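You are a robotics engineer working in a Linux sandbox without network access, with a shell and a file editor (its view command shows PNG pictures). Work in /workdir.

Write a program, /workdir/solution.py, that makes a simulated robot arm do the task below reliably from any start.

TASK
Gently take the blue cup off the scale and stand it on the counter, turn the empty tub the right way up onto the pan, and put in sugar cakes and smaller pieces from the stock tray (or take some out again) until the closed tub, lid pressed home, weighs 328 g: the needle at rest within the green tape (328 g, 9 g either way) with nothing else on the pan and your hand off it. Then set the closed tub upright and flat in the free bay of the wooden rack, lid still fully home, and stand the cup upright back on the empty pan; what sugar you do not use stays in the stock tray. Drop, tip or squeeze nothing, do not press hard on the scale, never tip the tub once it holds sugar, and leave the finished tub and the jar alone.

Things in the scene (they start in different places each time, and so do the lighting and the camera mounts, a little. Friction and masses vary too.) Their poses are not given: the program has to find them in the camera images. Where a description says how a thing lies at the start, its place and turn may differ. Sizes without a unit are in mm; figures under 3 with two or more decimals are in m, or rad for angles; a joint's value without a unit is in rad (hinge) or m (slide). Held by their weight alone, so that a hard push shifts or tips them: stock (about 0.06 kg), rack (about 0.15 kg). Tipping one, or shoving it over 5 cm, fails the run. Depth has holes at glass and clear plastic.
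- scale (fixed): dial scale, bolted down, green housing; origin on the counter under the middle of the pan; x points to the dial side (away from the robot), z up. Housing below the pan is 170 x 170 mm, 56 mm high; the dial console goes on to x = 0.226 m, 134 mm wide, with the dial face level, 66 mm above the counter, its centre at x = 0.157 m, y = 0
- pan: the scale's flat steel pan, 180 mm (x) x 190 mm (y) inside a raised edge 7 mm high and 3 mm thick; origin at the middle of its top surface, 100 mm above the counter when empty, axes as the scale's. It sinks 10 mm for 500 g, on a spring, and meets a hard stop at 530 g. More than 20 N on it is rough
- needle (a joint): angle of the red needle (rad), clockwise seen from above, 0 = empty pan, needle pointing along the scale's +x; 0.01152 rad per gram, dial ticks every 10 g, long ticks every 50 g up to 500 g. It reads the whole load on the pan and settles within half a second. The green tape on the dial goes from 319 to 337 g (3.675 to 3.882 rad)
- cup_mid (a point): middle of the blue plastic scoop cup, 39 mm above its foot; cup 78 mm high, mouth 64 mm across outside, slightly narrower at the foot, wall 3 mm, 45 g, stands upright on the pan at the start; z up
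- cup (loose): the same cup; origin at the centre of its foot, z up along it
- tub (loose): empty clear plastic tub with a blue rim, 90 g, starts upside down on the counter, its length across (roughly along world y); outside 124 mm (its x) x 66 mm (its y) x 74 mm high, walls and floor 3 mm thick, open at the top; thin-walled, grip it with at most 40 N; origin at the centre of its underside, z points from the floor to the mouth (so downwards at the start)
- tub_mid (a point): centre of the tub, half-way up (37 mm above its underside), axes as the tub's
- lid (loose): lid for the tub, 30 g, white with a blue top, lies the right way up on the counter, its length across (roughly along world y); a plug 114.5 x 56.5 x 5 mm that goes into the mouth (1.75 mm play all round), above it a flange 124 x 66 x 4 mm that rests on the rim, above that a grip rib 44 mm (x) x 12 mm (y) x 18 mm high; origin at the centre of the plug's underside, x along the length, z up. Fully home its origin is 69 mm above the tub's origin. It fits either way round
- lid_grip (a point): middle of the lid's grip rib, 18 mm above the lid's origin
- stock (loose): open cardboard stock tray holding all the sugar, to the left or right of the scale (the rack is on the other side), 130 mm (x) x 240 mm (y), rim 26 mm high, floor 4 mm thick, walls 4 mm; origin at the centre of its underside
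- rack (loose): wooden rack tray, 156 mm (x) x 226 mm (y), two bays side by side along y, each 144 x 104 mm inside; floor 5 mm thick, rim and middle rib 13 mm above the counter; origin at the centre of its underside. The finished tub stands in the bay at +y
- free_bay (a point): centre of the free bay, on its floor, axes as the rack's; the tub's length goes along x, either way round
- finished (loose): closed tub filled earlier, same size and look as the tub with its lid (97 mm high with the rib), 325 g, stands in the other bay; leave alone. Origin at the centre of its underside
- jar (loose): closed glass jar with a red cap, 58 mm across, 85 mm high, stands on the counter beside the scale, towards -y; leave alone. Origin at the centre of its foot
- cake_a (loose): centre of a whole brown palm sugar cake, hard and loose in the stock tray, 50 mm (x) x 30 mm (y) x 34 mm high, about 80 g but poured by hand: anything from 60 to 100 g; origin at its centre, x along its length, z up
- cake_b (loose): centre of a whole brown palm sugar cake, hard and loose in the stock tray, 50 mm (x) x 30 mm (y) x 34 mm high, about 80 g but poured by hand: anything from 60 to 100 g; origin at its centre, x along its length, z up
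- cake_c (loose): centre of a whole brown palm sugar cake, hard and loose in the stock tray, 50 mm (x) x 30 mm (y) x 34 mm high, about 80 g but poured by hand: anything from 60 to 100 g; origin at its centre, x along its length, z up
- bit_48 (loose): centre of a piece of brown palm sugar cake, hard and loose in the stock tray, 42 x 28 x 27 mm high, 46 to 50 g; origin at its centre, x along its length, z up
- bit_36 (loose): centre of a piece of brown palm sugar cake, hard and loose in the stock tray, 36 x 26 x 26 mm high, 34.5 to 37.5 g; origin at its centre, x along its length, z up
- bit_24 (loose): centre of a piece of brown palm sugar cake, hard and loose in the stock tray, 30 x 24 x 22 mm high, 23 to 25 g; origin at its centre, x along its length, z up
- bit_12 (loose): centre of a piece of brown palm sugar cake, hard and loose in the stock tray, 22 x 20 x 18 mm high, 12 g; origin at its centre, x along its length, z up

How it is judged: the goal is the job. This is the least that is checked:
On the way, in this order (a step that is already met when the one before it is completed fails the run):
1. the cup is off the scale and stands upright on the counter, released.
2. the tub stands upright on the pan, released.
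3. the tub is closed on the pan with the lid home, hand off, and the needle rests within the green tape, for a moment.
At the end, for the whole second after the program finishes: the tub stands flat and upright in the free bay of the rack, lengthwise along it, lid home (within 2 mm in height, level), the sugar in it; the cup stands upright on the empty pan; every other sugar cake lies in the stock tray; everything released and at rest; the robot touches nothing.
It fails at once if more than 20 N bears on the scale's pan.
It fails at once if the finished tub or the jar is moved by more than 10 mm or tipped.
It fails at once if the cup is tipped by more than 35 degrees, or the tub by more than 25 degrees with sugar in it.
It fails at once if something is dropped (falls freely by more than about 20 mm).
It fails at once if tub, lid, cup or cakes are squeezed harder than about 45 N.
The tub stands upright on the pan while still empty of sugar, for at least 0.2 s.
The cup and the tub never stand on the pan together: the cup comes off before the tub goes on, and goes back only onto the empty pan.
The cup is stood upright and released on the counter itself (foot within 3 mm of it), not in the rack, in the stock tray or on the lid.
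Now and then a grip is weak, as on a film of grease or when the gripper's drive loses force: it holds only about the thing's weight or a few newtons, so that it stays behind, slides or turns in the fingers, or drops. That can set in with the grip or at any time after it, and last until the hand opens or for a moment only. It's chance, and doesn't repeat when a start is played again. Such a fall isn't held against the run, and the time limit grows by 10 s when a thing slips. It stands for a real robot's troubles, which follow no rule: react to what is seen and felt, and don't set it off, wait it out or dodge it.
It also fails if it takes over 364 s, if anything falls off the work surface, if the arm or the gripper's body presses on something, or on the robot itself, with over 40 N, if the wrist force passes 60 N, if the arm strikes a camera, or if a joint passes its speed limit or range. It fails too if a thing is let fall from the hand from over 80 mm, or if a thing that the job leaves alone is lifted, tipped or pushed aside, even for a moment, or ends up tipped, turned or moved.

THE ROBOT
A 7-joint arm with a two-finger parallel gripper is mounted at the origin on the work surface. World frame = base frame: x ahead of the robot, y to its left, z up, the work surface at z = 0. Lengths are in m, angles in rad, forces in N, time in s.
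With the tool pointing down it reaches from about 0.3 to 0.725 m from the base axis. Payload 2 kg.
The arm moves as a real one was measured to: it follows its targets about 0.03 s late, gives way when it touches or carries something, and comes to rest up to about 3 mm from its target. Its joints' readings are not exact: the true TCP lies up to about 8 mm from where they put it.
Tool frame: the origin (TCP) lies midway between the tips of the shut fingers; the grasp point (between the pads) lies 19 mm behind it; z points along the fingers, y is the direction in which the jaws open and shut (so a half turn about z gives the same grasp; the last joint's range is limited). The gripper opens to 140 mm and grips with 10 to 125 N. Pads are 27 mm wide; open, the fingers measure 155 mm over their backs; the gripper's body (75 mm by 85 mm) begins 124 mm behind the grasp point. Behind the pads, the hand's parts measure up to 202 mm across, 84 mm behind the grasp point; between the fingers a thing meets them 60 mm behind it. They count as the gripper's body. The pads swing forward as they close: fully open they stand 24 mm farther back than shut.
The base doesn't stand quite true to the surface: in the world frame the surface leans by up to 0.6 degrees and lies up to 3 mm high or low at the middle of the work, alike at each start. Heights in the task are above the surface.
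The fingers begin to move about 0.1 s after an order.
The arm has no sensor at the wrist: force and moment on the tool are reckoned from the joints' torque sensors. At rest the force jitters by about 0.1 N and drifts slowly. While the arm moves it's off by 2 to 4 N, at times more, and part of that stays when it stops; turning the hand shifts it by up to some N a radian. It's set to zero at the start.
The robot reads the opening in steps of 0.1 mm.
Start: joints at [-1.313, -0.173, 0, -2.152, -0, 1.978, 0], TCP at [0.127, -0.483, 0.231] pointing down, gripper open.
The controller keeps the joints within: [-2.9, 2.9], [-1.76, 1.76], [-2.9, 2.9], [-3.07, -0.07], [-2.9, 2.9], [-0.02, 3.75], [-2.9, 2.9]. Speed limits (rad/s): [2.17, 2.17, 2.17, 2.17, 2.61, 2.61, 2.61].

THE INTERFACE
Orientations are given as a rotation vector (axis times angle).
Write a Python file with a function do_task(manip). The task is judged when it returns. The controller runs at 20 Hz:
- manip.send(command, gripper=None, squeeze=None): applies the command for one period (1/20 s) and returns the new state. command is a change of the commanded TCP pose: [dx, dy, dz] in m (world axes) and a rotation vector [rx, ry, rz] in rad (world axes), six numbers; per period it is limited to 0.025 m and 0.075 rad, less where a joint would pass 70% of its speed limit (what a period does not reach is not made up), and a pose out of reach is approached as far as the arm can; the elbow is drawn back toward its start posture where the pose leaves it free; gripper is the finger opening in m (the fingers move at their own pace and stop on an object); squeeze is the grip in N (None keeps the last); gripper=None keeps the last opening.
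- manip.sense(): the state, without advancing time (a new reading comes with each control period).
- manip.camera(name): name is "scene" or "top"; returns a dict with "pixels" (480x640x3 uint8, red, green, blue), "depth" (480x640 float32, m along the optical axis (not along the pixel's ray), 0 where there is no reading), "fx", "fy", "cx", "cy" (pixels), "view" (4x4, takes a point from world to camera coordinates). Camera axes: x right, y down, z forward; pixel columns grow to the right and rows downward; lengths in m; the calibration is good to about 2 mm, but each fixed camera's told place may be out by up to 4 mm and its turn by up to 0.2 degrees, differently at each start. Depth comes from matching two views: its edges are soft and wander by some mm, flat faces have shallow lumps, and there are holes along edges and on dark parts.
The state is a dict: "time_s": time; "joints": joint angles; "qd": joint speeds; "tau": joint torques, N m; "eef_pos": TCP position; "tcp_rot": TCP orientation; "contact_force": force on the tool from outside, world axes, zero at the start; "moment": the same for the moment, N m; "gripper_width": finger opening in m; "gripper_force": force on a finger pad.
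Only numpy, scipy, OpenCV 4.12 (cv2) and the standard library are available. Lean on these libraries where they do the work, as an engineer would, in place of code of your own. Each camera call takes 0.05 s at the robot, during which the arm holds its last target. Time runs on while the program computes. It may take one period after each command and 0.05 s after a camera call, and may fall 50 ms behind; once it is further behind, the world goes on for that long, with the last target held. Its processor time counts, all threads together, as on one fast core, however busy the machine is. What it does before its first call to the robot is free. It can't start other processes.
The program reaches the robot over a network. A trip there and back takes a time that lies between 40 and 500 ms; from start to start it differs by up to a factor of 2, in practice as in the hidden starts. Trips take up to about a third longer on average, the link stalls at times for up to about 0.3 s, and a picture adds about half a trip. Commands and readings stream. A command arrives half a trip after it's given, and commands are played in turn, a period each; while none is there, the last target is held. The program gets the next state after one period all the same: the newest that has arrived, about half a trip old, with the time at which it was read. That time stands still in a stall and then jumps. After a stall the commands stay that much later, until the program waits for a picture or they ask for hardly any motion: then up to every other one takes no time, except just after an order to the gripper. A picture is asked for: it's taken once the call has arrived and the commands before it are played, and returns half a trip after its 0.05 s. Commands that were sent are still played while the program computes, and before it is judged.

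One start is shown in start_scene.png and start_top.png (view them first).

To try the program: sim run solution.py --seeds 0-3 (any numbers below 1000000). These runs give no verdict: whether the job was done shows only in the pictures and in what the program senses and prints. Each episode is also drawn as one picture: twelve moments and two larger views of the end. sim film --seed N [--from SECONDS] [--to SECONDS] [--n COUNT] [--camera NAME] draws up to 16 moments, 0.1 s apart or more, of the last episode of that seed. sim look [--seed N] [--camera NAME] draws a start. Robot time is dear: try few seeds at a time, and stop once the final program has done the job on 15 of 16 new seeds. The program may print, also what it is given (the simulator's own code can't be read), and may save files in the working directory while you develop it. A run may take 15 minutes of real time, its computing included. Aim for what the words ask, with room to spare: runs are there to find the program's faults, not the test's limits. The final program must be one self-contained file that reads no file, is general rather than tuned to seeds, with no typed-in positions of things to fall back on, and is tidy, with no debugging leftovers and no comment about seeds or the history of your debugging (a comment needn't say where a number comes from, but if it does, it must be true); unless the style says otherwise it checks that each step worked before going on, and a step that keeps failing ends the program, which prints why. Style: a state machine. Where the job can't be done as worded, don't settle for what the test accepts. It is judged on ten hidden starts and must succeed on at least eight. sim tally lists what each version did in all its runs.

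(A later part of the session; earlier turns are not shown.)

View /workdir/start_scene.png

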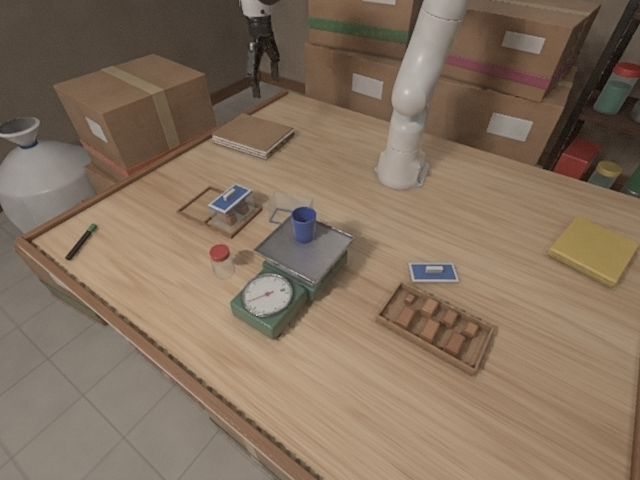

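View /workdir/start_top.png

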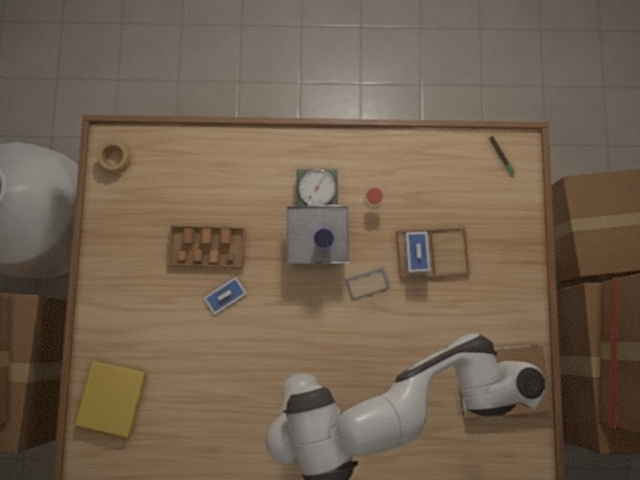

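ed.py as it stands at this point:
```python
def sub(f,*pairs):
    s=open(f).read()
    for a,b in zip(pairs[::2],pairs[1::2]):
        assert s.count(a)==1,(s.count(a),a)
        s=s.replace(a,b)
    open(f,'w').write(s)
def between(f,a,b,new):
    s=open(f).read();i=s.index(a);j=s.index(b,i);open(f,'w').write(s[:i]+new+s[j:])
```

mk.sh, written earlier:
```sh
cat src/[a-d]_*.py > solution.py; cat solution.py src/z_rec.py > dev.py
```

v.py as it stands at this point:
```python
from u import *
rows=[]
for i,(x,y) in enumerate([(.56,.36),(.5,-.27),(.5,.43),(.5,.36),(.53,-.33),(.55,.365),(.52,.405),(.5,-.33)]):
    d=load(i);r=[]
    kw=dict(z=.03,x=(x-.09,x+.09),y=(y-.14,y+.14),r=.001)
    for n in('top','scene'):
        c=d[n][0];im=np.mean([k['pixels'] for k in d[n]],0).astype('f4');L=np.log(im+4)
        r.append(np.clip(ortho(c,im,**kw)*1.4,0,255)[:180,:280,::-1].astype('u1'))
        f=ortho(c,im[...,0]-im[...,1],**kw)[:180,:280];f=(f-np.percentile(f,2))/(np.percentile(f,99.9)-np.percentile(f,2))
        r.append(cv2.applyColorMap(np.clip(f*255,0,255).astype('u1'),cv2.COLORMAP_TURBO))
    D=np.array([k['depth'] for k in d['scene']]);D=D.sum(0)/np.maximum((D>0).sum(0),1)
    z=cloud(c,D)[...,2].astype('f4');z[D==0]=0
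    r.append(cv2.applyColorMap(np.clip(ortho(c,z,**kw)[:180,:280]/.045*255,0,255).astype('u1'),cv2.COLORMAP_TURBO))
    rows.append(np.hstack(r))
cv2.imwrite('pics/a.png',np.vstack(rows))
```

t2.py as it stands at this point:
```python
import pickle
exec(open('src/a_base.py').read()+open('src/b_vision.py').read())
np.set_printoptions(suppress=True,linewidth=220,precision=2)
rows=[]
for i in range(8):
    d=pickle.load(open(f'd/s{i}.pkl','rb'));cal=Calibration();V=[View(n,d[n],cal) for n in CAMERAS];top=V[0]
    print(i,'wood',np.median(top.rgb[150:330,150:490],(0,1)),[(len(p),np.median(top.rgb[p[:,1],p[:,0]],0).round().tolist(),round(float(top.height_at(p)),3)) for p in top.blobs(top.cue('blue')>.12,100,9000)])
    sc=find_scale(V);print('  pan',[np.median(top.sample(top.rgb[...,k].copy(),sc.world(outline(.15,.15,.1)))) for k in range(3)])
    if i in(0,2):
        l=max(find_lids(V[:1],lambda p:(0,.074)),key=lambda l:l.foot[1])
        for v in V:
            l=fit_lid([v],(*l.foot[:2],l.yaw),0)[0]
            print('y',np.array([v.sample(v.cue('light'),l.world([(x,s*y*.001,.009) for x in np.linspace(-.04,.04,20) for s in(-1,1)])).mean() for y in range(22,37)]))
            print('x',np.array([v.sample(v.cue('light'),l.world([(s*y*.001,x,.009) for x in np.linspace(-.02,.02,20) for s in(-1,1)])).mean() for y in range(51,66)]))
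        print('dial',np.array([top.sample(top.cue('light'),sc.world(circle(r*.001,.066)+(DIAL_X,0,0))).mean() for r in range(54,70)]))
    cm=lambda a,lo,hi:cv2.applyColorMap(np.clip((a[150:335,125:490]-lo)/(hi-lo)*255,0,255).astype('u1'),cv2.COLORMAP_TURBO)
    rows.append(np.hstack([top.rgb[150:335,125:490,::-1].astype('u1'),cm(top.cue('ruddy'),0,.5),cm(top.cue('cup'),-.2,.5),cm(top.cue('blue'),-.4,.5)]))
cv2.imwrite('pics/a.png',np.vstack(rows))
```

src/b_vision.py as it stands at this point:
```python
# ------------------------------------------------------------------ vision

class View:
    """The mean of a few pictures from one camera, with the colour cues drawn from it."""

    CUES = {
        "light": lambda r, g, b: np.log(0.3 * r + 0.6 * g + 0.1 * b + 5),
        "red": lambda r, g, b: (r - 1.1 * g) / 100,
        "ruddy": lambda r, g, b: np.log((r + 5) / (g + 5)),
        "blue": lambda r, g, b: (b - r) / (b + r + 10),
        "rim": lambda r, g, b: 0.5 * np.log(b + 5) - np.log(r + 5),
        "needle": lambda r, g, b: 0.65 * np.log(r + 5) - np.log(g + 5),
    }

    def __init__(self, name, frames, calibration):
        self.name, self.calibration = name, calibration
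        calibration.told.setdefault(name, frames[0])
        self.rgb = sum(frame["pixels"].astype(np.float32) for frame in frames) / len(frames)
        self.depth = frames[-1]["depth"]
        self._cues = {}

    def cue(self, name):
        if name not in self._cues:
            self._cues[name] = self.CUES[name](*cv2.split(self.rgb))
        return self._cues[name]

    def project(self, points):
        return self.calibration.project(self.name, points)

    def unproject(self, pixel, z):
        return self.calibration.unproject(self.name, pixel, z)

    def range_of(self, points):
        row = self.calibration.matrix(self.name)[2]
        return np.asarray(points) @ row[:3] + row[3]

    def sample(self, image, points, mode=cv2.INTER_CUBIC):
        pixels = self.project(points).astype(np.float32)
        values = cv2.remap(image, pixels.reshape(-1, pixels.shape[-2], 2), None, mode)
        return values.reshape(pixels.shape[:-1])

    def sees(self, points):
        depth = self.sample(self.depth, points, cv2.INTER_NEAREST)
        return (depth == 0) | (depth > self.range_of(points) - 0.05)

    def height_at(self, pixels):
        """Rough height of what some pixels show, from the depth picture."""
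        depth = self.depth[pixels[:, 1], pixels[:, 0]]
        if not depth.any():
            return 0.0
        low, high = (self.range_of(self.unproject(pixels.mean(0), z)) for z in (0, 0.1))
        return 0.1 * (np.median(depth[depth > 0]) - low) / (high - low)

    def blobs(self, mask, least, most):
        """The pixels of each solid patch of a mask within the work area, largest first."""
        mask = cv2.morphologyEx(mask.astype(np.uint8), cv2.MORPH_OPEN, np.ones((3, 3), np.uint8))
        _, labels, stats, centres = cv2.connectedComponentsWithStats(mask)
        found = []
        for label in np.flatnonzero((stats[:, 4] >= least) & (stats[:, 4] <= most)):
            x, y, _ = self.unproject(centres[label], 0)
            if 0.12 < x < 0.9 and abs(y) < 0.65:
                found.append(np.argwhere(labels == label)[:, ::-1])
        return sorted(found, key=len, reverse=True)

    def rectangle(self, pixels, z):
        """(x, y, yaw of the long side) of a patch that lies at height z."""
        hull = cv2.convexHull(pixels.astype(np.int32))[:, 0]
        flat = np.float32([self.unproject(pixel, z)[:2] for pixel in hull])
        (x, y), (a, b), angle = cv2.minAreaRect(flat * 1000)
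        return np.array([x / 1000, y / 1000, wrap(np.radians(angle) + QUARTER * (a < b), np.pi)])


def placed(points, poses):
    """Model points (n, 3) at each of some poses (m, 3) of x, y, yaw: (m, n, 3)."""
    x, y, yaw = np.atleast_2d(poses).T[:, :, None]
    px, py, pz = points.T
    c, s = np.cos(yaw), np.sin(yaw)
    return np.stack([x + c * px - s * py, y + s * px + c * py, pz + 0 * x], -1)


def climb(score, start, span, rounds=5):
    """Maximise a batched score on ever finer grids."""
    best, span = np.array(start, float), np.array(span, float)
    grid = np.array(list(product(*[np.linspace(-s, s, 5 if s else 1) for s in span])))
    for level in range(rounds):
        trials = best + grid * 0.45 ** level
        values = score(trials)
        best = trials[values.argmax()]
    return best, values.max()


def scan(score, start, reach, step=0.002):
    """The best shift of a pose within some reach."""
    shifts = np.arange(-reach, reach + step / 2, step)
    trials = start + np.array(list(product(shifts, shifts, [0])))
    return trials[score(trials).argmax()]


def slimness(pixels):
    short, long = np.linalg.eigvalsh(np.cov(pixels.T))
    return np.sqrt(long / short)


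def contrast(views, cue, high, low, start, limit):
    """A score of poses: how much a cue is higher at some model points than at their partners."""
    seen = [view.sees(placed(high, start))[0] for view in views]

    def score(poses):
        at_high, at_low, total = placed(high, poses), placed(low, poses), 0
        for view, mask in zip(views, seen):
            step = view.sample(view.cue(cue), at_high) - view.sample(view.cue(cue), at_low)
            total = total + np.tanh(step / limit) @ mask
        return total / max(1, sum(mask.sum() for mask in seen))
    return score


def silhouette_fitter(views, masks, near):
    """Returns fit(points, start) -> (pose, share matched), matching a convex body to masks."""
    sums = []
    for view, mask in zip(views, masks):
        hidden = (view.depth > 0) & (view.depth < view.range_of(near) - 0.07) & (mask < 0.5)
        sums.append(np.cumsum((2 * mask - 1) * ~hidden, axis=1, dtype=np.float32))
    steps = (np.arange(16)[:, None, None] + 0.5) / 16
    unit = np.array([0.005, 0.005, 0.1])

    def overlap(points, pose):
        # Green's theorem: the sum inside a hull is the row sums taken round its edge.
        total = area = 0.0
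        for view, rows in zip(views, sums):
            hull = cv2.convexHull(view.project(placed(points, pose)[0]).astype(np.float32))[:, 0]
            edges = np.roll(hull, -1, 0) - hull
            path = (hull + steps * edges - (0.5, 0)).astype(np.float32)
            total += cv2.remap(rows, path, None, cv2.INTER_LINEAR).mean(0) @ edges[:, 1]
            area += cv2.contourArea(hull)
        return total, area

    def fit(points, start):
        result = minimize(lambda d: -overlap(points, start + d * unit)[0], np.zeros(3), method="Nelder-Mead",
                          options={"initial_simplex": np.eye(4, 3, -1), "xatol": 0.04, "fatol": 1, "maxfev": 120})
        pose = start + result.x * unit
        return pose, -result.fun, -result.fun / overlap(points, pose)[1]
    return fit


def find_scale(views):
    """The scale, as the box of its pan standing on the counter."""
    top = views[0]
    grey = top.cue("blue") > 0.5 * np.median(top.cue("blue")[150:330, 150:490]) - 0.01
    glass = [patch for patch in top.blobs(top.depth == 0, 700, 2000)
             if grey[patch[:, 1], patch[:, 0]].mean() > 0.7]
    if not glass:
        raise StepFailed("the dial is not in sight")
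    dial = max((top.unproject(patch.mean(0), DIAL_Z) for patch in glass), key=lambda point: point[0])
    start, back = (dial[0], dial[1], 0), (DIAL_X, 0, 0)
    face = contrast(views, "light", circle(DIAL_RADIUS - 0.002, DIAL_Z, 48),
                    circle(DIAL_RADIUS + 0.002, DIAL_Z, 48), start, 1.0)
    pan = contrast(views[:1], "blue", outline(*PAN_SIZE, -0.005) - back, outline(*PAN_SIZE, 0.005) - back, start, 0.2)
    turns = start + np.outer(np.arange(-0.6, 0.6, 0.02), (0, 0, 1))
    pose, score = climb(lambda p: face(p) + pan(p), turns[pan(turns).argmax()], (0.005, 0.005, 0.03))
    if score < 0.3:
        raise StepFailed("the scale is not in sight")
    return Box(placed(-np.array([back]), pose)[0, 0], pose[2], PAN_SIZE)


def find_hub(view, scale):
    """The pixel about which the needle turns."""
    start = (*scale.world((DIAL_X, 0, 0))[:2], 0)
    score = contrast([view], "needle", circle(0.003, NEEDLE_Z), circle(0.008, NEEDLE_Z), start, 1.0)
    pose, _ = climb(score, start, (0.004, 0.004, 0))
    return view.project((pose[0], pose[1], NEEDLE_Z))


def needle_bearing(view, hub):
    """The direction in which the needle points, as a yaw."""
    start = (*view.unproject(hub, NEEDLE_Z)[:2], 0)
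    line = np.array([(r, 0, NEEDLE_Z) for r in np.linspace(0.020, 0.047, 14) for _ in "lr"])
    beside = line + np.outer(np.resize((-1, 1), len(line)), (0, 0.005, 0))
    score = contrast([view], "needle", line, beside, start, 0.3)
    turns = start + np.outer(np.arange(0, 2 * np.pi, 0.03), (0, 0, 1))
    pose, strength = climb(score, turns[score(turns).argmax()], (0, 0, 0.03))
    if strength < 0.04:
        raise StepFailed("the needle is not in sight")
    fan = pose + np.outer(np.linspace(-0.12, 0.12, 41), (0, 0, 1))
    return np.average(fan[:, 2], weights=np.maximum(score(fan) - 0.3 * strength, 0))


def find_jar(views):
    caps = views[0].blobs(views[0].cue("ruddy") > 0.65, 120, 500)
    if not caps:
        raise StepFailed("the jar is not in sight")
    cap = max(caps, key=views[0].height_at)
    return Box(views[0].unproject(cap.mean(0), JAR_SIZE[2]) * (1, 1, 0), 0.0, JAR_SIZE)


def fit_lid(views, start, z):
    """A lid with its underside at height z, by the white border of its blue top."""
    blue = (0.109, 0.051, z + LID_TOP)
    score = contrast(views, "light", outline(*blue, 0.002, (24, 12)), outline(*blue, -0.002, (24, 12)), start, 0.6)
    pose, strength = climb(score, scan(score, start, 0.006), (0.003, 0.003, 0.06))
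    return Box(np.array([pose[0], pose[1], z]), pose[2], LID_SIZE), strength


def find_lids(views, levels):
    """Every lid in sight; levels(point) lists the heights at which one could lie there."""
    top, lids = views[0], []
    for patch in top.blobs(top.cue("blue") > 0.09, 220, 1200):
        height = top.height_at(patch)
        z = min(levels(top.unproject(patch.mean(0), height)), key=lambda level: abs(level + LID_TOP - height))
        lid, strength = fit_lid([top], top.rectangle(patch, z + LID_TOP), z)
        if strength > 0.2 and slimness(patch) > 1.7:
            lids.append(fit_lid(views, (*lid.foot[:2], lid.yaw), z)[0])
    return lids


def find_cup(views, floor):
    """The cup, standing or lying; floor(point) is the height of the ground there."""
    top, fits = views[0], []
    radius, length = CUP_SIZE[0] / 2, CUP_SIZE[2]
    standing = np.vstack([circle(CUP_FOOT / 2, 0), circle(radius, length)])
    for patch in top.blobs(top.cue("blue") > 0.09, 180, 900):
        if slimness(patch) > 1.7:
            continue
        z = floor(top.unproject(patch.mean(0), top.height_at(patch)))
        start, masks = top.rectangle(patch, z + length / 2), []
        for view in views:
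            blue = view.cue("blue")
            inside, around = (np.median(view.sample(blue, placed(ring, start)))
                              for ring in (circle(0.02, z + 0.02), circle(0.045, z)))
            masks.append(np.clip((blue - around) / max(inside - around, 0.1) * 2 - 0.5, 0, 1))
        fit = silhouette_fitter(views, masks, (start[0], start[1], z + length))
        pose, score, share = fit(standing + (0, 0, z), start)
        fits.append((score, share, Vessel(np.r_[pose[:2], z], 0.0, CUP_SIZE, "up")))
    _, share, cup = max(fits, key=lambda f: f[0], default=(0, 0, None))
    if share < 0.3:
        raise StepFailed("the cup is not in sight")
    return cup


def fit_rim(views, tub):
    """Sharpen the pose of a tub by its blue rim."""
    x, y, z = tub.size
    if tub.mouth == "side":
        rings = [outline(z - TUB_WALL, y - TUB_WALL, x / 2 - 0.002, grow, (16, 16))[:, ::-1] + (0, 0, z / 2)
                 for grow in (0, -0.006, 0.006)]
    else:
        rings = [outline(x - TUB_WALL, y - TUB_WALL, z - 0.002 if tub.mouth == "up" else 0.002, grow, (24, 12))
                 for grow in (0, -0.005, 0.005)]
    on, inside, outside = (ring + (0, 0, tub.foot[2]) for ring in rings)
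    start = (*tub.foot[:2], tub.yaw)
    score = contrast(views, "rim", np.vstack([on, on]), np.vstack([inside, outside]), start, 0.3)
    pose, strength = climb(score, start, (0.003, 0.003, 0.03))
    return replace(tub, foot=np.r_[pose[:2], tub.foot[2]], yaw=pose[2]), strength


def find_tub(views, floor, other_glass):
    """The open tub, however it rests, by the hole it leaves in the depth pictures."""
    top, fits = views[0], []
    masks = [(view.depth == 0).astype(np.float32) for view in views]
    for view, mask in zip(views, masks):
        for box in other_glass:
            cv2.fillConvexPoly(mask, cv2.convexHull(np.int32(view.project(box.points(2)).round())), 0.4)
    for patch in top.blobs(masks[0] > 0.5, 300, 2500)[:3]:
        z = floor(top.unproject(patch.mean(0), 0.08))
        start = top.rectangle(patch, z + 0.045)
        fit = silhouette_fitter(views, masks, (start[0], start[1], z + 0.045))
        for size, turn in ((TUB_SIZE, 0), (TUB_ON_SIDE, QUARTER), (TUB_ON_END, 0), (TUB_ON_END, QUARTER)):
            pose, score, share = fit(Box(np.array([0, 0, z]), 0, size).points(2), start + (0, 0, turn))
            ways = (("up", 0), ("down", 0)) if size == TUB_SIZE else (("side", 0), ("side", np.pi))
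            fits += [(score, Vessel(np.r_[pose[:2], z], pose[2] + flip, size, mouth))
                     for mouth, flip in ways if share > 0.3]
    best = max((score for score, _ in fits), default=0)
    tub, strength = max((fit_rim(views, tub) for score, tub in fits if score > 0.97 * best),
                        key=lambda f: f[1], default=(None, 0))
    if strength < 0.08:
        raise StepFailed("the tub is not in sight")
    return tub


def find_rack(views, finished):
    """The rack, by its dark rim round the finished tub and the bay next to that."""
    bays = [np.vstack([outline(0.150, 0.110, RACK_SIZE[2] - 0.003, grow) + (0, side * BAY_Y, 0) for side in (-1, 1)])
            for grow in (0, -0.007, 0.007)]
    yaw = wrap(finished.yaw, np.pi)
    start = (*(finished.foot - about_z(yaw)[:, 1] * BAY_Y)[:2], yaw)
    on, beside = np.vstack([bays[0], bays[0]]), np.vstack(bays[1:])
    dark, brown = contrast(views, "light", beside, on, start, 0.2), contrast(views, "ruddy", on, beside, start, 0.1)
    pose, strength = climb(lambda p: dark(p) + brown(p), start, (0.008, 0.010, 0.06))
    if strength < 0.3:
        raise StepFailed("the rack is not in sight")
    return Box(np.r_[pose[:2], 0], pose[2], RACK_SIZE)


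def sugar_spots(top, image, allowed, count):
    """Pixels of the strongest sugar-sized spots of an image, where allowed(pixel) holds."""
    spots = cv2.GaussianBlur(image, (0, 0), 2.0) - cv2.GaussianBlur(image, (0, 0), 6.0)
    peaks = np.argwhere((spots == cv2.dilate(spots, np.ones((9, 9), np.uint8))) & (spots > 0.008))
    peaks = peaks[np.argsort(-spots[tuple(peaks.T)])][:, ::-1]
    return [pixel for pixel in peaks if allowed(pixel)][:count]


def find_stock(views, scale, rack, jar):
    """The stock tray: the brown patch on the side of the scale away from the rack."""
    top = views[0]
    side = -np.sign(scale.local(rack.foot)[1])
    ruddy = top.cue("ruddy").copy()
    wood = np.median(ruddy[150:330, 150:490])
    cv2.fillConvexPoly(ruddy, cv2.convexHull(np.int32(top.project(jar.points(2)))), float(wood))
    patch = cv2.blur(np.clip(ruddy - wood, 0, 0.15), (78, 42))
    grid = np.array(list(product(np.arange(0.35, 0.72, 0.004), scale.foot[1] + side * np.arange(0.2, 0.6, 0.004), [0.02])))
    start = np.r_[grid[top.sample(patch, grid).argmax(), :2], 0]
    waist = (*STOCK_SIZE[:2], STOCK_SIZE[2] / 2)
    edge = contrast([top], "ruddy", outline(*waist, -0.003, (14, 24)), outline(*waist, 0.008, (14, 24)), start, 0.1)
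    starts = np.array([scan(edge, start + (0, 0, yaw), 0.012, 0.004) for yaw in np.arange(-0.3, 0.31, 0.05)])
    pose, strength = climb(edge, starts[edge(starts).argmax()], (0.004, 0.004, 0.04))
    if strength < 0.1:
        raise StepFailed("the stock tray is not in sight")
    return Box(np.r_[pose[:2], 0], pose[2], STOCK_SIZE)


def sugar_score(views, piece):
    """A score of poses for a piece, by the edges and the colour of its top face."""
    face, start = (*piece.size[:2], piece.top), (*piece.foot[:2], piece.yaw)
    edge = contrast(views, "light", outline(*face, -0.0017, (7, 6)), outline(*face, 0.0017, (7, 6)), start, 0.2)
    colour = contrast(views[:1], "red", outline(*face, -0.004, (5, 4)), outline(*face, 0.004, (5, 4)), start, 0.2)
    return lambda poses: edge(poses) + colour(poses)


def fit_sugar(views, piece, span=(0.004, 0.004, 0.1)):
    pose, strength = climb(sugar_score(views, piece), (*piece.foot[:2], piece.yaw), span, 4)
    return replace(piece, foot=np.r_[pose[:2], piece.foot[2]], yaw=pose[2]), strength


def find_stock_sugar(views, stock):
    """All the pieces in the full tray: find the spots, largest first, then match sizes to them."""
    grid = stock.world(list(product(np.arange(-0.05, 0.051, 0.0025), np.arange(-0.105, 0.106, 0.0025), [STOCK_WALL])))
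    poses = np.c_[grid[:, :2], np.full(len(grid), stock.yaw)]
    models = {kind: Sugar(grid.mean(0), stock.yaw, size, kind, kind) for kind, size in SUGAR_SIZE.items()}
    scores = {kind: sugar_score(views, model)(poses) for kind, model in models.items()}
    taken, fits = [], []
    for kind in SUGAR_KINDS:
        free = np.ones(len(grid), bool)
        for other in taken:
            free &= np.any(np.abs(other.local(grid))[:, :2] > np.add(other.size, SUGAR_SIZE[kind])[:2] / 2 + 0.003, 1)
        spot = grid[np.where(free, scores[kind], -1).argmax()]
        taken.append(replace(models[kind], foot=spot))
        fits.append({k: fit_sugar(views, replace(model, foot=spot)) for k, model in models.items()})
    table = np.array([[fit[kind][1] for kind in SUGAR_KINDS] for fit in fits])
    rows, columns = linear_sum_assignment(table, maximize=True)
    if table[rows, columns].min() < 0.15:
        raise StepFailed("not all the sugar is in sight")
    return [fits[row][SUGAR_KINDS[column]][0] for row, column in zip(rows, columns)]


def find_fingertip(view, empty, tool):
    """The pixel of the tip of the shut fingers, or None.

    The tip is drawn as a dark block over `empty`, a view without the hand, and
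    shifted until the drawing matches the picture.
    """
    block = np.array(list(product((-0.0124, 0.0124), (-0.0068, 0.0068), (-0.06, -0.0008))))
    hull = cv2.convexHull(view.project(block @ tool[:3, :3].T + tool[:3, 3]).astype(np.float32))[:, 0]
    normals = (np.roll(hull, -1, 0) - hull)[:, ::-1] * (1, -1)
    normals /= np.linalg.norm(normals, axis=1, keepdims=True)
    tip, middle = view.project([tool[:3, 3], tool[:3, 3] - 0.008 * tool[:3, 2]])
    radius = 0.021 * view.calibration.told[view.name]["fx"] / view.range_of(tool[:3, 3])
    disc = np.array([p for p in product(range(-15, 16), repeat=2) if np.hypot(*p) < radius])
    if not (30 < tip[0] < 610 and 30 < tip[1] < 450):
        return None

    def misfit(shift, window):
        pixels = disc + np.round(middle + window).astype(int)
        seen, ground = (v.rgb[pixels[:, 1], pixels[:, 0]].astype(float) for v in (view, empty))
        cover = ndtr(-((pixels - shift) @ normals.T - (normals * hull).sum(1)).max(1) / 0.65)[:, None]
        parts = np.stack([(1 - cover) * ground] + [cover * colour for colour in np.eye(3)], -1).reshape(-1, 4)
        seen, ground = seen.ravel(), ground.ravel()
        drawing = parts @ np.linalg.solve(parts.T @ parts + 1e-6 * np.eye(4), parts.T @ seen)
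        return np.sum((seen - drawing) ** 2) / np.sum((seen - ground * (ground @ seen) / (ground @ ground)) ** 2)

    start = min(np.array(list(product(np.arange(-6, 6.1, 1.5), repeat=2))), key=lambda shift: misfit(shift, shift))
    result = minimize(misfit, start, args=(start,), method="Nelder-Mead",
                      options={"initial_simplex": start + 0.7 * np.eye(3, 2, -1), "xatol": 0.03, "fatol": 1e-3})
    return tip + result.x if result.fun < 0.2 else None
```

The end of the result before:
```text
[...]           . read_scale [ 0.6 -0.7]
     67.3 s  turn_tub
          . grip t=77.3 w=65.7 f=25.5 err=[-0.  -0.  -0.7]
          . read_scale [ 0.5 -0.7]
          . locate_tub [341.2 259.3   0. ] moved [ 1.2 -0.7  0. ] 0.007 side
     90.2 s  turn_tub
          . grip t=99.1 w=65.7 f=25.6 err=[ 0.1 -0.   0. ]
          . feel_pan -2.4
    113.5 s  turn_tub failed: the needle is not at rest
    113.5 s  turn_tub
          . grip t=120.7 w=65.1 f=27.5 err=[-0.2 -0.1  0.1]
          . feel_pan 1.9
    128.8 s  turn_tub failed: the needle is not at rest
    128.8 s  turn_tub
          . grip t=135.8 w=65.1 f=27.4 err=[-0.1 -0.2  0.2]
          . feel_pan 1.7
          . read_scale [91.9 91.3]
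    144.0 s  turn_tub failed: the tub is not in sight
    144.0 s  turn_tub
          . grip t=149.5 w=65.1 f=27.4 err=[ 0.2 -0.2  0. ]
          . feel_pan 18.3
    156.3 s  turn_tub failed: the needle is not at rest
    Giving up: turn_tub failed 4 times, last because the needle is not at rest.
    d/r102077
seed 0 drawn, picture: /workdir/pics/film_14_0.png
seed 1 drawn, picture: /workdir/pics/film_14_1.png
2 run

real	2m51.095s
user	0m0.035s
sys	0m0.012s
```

```bash
cd /workdir; cat > r.py <<'E'
import pickle,sys
exec(open('solution.py').read())
np.set_printoptions(suppress=True,linewidth=220,precision=2)
class Run:
    def __init__(s,k):
        s.d=f'd/r{k}';s.log,e,s.idx=pickle.load(open(s.d+'/log.pkl','rb'));s.cal=Calibration();s.cal.errors=e
        s.first=[View(n,[s.f(i) for i in range(3*j,3*j+3)],s.cal) for j,n in enumerate(CAMERAS)]
    def f(s,i): return pickle.load(open(f'{s.d}/{i}.pkl','rb'))
    def at(s,t): return [View(n,[s.f(min((i for i,x in enumerate(s.idx) if x[1]==n),key=lambda i:abs(s.idx[i][0]-t)))],s.cal) for n in CAMERAS]
    def dump(s,a,b,k=2):
        for st,g,gr,h in s.log[::k]:
            if a<=st['time_s']<=b: print(f"{st['time_s']:.2f}",g[:3]*1e3,s.cal.tool(st['joints'])[:3,3]*1e3,st['contact_force'],f"w={st['gripper_width']*1e3:.1f} f={st['gripper_force']:.1f}")
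def crop(v,p,h=60,k=4,depth=False):
    u=v.project(np.array(p,float)).round().astype(int);im=np.clip(v.rgb*1.25,0,255).astype('u1')
    if depth: im[v.depth==0]=(255,0,255)
    return cv2.resize(im[u[1]-h:u[1]+h,u[0]-h:u[0]+h,::-1],None,fx=k,fy=k,interpolation=cv2.INTER_CUBIC)
E
python3 - <<'E'
from r import *
rows=[]
for k in(101157,102077):
    R=Run(k);sc=find_scale(R.first);V=R.at(113.4)
    rows.append(np.hstack([crop(v,sc.world((.04,0,.1)),55,4,d) for v in V for d in(0,1)]))
    print(fit_rim(V,Vessel(sc.world((-.01,0,.098)),sc.yaw+QUARTER,TUB_SIZE)),[fit_rim([v],Vessel(sc.world((-.01,0,.098)),sc.yaw+QUARTER,TUB_SIZE)) for v in V])
cv2.imwrite('pics/a.png',np.vstack(rows))
R.dump(80,87,3)
E
```

View /workdir/pics/a.png

```text
(Vessel(foot=array([ 0.58, -0.  ,  0.1 ]), yaw=np.float64(1.437083826794897), size=(0.124, 0.066, 0.074), mouth='up'), np.float64(0.2792689535352919)) [(Vessel(foot=array([ 0.58, -0.01,  0.1 ]), yaw=np.float64(1.457774733044897), size=(0.124, 0.066, 0.074), mouth='up'), np.float64(0.1798468695746528)), (Vessel(foot=array([ 0.58, -0.  ,  0.1 ]), yaw=np.float64(1.438583826794897), size=(0.124, 0.066, 0.074), mouth='up'), np.float64(0.46366453170776367))]
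(Vessel(foot=array([0.53, 0.12, 0.1 ]), yaw=np.float64(1.6866957017948971), size=(0.124, 0.066, 0.074), mouth='up'), np.float64(0.3909108108944363)) [(Vessel(foot=array([0.53, 0.12, 0.1 ]), yaw=np.float64(1.702387576794897), size=(0.124, 0.066, 0.074), mouth='up'), np.float64(0.2107023133171929)), (Vessel(foot=array([0.53, 0.12, 0.1 ]), yaw=np.float64(1.6880026705448972), size=(0.124, 0.066, 0.074), mouth='up'), np.float64(0.6084182527330186))]
80.03 [343.24 253.85 217.  ] [351.88 238.24 214.81] [-6.77  6.39  2.36] w=65.6 f=25.4
80.17 [340.68 258.19 217.  ] [346.24 245.26 213.98] [-6.14  5.85  2.08] w=65.6 f=25.4
80.31 [339.03 260.94 216.58] [342.71 251.33 213.09] [-6.75  5.06  1.06] w=65.6 f=25.4
80.48 [338.22 262.27 209.33] [339.54 257.94 212.82] [-4.25  5.05  1.96] w=65.6 f=25.4
80.62 [338.02 262.59 189.69] [338.05 261.86 212.69] [-5.06  4.11  2.33] w=65.6 f=25.4
80.78 [338.02 262.59 159.52] [337.56 263.53 209.85] [-4.07  4.3   4.41] w=65.6 f=25.4
80.92 [338.02 262.59 125.32] [336.5  263.36 195.97] [-5.75  5.74  5.63] w=65.6 f=25.4
81.07 [338.02 262.59  95.13] [335.7  263.42 169.84] [-4.31  5.12  4.36] w=65.6 f=25.4
81.22 [338.02 262.59  75.45] [334.39 263.06 134.92] [-4.9   4.88  4.47] w=65.6 f=25.4
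81.34 [338.02 262.59  68.16] [334.07 262.94 106.63] [-6.26  4.48  4.18] w=65.6 f=25.4
81.51 [338.02 262.59  67.74] [333.69 263.21  78.03] [-6.19  5.67  3.47] w=65.6 f=25.5
81.62 [338.02 262.59  67.74] [333.55 263.35  68.06] [-5.14  4.81  0.61] w=65.6 f=25.5
81.82 [338.02 262.59  67.74] [334.73 264.4   65.09] [-5.42  5.75  3.56] w=65.6 f=25.4
81.97 [338.02 262.59  67.74] [335.18 264.92  65.25] [-6.37  4.18  1.89] w=65.6 f=25.4
82.12 [338.02 262.59  67.74] [335.34 265.03  65.41] [-6.22  4.02  2.34] w=65.6 f=25.4
82.27 [338.02 262.59  67.74] [335.41 265.11  65.42] [-6.74  3.95  2.45] w=65.6 f=25.4
82.43 [338.02 262.59  67.74] [335.42 265.19  65.42] [-6.86  4.02  1.82] w=65.6 f=25.4
82.57 [338.02 262.59  67.74] [336.17 264.57  65.46] [-8.35  4.53  1.69] w=65.6 f=25.5
82.62 [338.02 262.59  67.74] [337.42 263.74  65.94] [-6.92  5.58  1.99] w=65.6 f=25.5
82.88 [338.02 262.59  67.74] [337.55 262.74  68.69] [-5.76  5.61  1.21] w=65.6 f=25.5
83.00 [338.02 262.59  67.74] [337.62 262.91  68.24] [-4.65  5.13  0.39] w=65.6 f=25.5
83.17 [338.02 262.59  67.74] [337.51 263.04  67.88] [-3.59  5.22  1.18] w=65.6 f=25.5
83.33 [338.02 262.59  67.74] [337.56 262.89  67.64] [-3.83  5.32  0.43] w=65.6 f=25.5
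83.48 [338.02 262.59  67.29] [337.59 263.07  67.58] [-4.3   5.32 -0.1 ] w=65.6 f=25.5
83.60 [338.02 262.59  64.03] [337.66 263.11  67.7 ] [-4.81  5.8  -0.12] w=65.6 f=25.5
83.78 [338.02 262.59  60.28] [337.74 263.11  67.74] [-4.76  5.38 -0.13] w=65.6 f=25.5
83.92 [338.02 262.59  56.53] [337.91 263.2   67.42] [-4.49  5.07  0.38] w=65.6 f=25.5
84.08 [338.02 262.59  52.81] [337.22 262.72  63.61] [-4.93  5.48  2.55] w=65.6 f=25.5
84.21 [338.02 262.59  51.94] [336.72 262.14  59.49] [-5.72  4.99  3.2 ] w=65.6 f=25.5
84.35 [338.02 262.59  50.74] [336.6  261.68  56.3 ] [-5.67  5.37  3.27] w=65.6 f=25.5
84.53 [338.02 262.59  49.54] [336.37 261.51  52.76] [-5.04  4.45  2.53] w=65.6 f=25.5
84.67 [338.02 262.59  48.94] [336.77 261.88  52.52] [-5.98  5.12  3.02] w=65.6 f=25.5
84.79 [338.02 262.59  48.94] [336.89 262.07  51.7 ] [-6.05  4.32  2.83] w=65.6 f=25.5
84.98 [338.02 262.59  48.94] [337.07 262.43  51.06] [-5.57  3.96  4.67] w=65.6 f=25.5
85.12 [338.02 262.59  48.94] [337.34 262.89  50.91] [-4.6   4.37  3.77] w=68.4 f=0.0
85.26 [338.02 262.59  48.94] [337.58 263.51  50.71] [-5.75  5.31  3.47] w=76.8 f=0.0
85.42 [338.02 262.59  48.94] [337.76 263.46  50.83] [-6.13  4.7   3.41] w=85.5 f=0.0
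85.57 [338.02 262.59  48.94] [337.8  263.51  50.88] [-6.19  4.81  3.28] w=85.6 f=0.0
85.71 [338.02 262.59  49.14] [337.84 263.6   50.9 ] [-6.25  4.67  2.99] w=85.6 f=0.0
85.84 [338.02 262.59  51.6 ] [337.88 263.59  50.93] [-6.59  4.77  2.95] w=85.6 f=0.0
86.01 [338.02 262.59  58.14] [337.91 263.61  50.96] [-6.59  4.81  2.91] w=85.6 f=0.0
86.18 [338.02 262.59  68.88] [337.81 263.61  51.04] [-6.85  5.15  2.73] w=85.6 f=0.0
86.32 [338.02 262.59  82.65] [338.75 263.55  52.74] [-5.76  5.41  0.96] w=85.6 f=0.0
86.48 [338.02 262.59  97.56] [339.36 264.03  63.31] [-6.8   3.26  0.48] w=85.6 f=0.0
86.62 [338.02 262.59 111.43] [339.75 263.93  75.43] [-5.97  4.35  0.02] w=85.6 f=0.0
86.76 [338.02 262.59 122.35] [339.69 263.96  88.18] [-4.57  4.49  0.57] w=85.6 f=0.0
86.92 [338.02 262.59 129.12] [340.01 264.03 105.04] [-6.05  5.48  1.01] w=85.6 f=0.0
```

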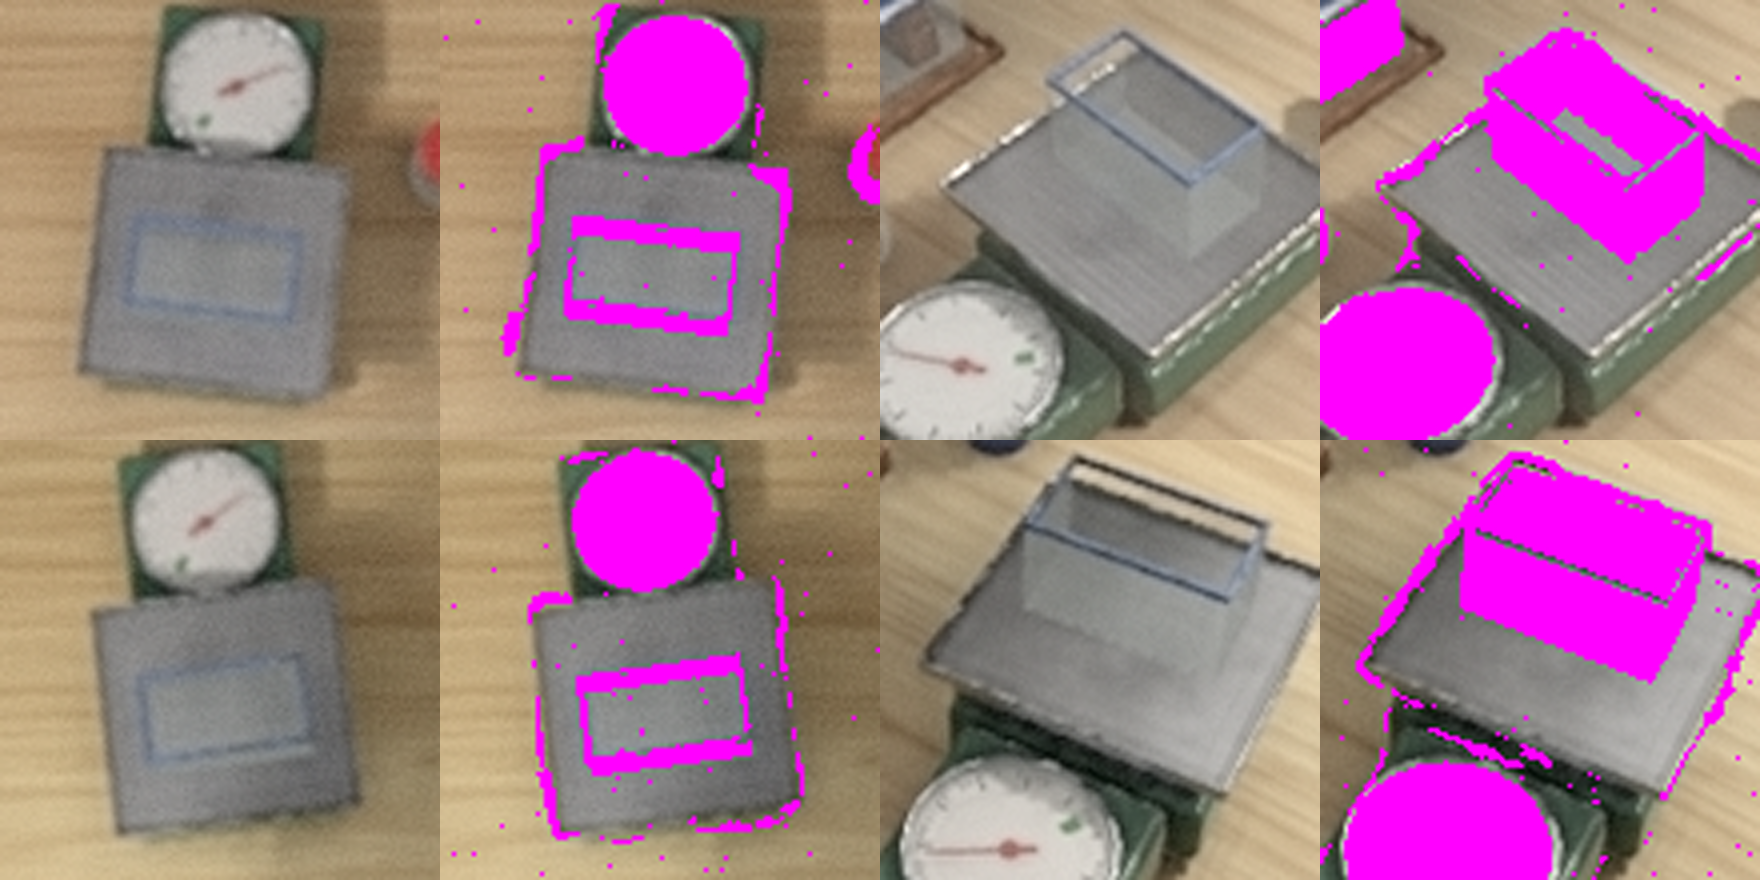

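```bash
cd /workdir; python3 - <<'E'
from ed import *
f='src/b_vision.py'
between(f,'    masks = [(view.depth == 0)','    for patch in top.blobs(masks[0]','''    masks = [glass_mask(view, other_glass) for view in views]
''')
sub(f,'def find_tub(','''def glass_mask(view, known):
    """1 in the depth holes and in what they ring (the upright tub's floor), 0.5 on known things."""
    holes = cv2.morphologyEx((view.depth == 0).astype(np.uint8), cv2.MORPH_CLOSE, np.ones((3, 3), np.uint8))
    _, labels, stats, _ = cv2.connectedComponentsWithStats(1 - holes, connectivity=4)
    mask = ((holes > 0) | (stats[labels, 4] < 950)).astype(np.float32)
    for box in known:
        cv2.fillConvexPoly(mask, cv2.convexHull(np.int32(view.project(box.points(2)).round())), 0.5)
    return mask


def find_tub(''','grow, (24, 12))\n                 for grow in (0, -0.005','grow, (48, 24))\n                 for grow in (0, -0.005')
E
sh mk.sh; python3 - <<'E'
from r import *
for k,ts in((101157,(113.4,127.4,139.6,152)),(102077,(113.4,128.7,143.9,156.2))):
    R=Run(k);sc=find_scale(R.first);hubs=[find_hub(v,sc) for v in R.first]
    print([sc.local(v.unproject(h,NEEDLE_Z))*1e3 for v,h in zip(R.first,hubs)])
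    for t in ts:
        V=R.at(t);print([round(float((sc.yaw-needle_bearing(v,h))%(2*np.pi)/RAD_PER_G),1) for v,h in zip(V,hubs)])
        tub=find_tub(V,lambda p:.0982*sc.covers(p),[Box(sc.world((DIAL_X,0,0)),sc.yaw,CONSOLE_SIZE)]);print(tub.mouth,sc.local(tub.foot)*1e3,round(wrap(tub.yaw-sc.yaw-QUARTER,np.pi),3))
        for a in(.5,.75,1):
            View.CUES['rim']=lambda r,g,b:a*np.log(b+5)-np.log(r+5)
            o=[]
            for v in V:
                v._cues={};f,s=fit_rim([v],tub);o+=[(f.foot-tub.foot)[:2]*1e3,round(float(f.yaw-tub.yaw),3),round(float(s),2)]
            print('   ',a,*o)
        View.CUES['rim']=lambda r,g,b:.5*np.log(b+5)-np.log(r+5)
    v=R.at(ts[0])[1];c=v.unproject(hubs[1],NEEDLE_Z)
    for cue in('needle','ruddy'): print(np.array([v.sample(v.cue(cue),c+np.outer(np.linspace(.02,.047,14),(np.cos(a),np.sin(a),0))).mean() for a in sc.yaw-np.arange(0,545,10)*RAD_PER_G]))
E
```

```text
[array([158.37,   1.77,  68.  ]), array([158.26,   1.91,  68.  ])]
[91.7, 89.8]
Traceback (most recent call last):
  File "<stdin>", line 7, in <module>
  File "<string>", line 560, in find_tub
r.StepFailed: the tub is not in sight
```

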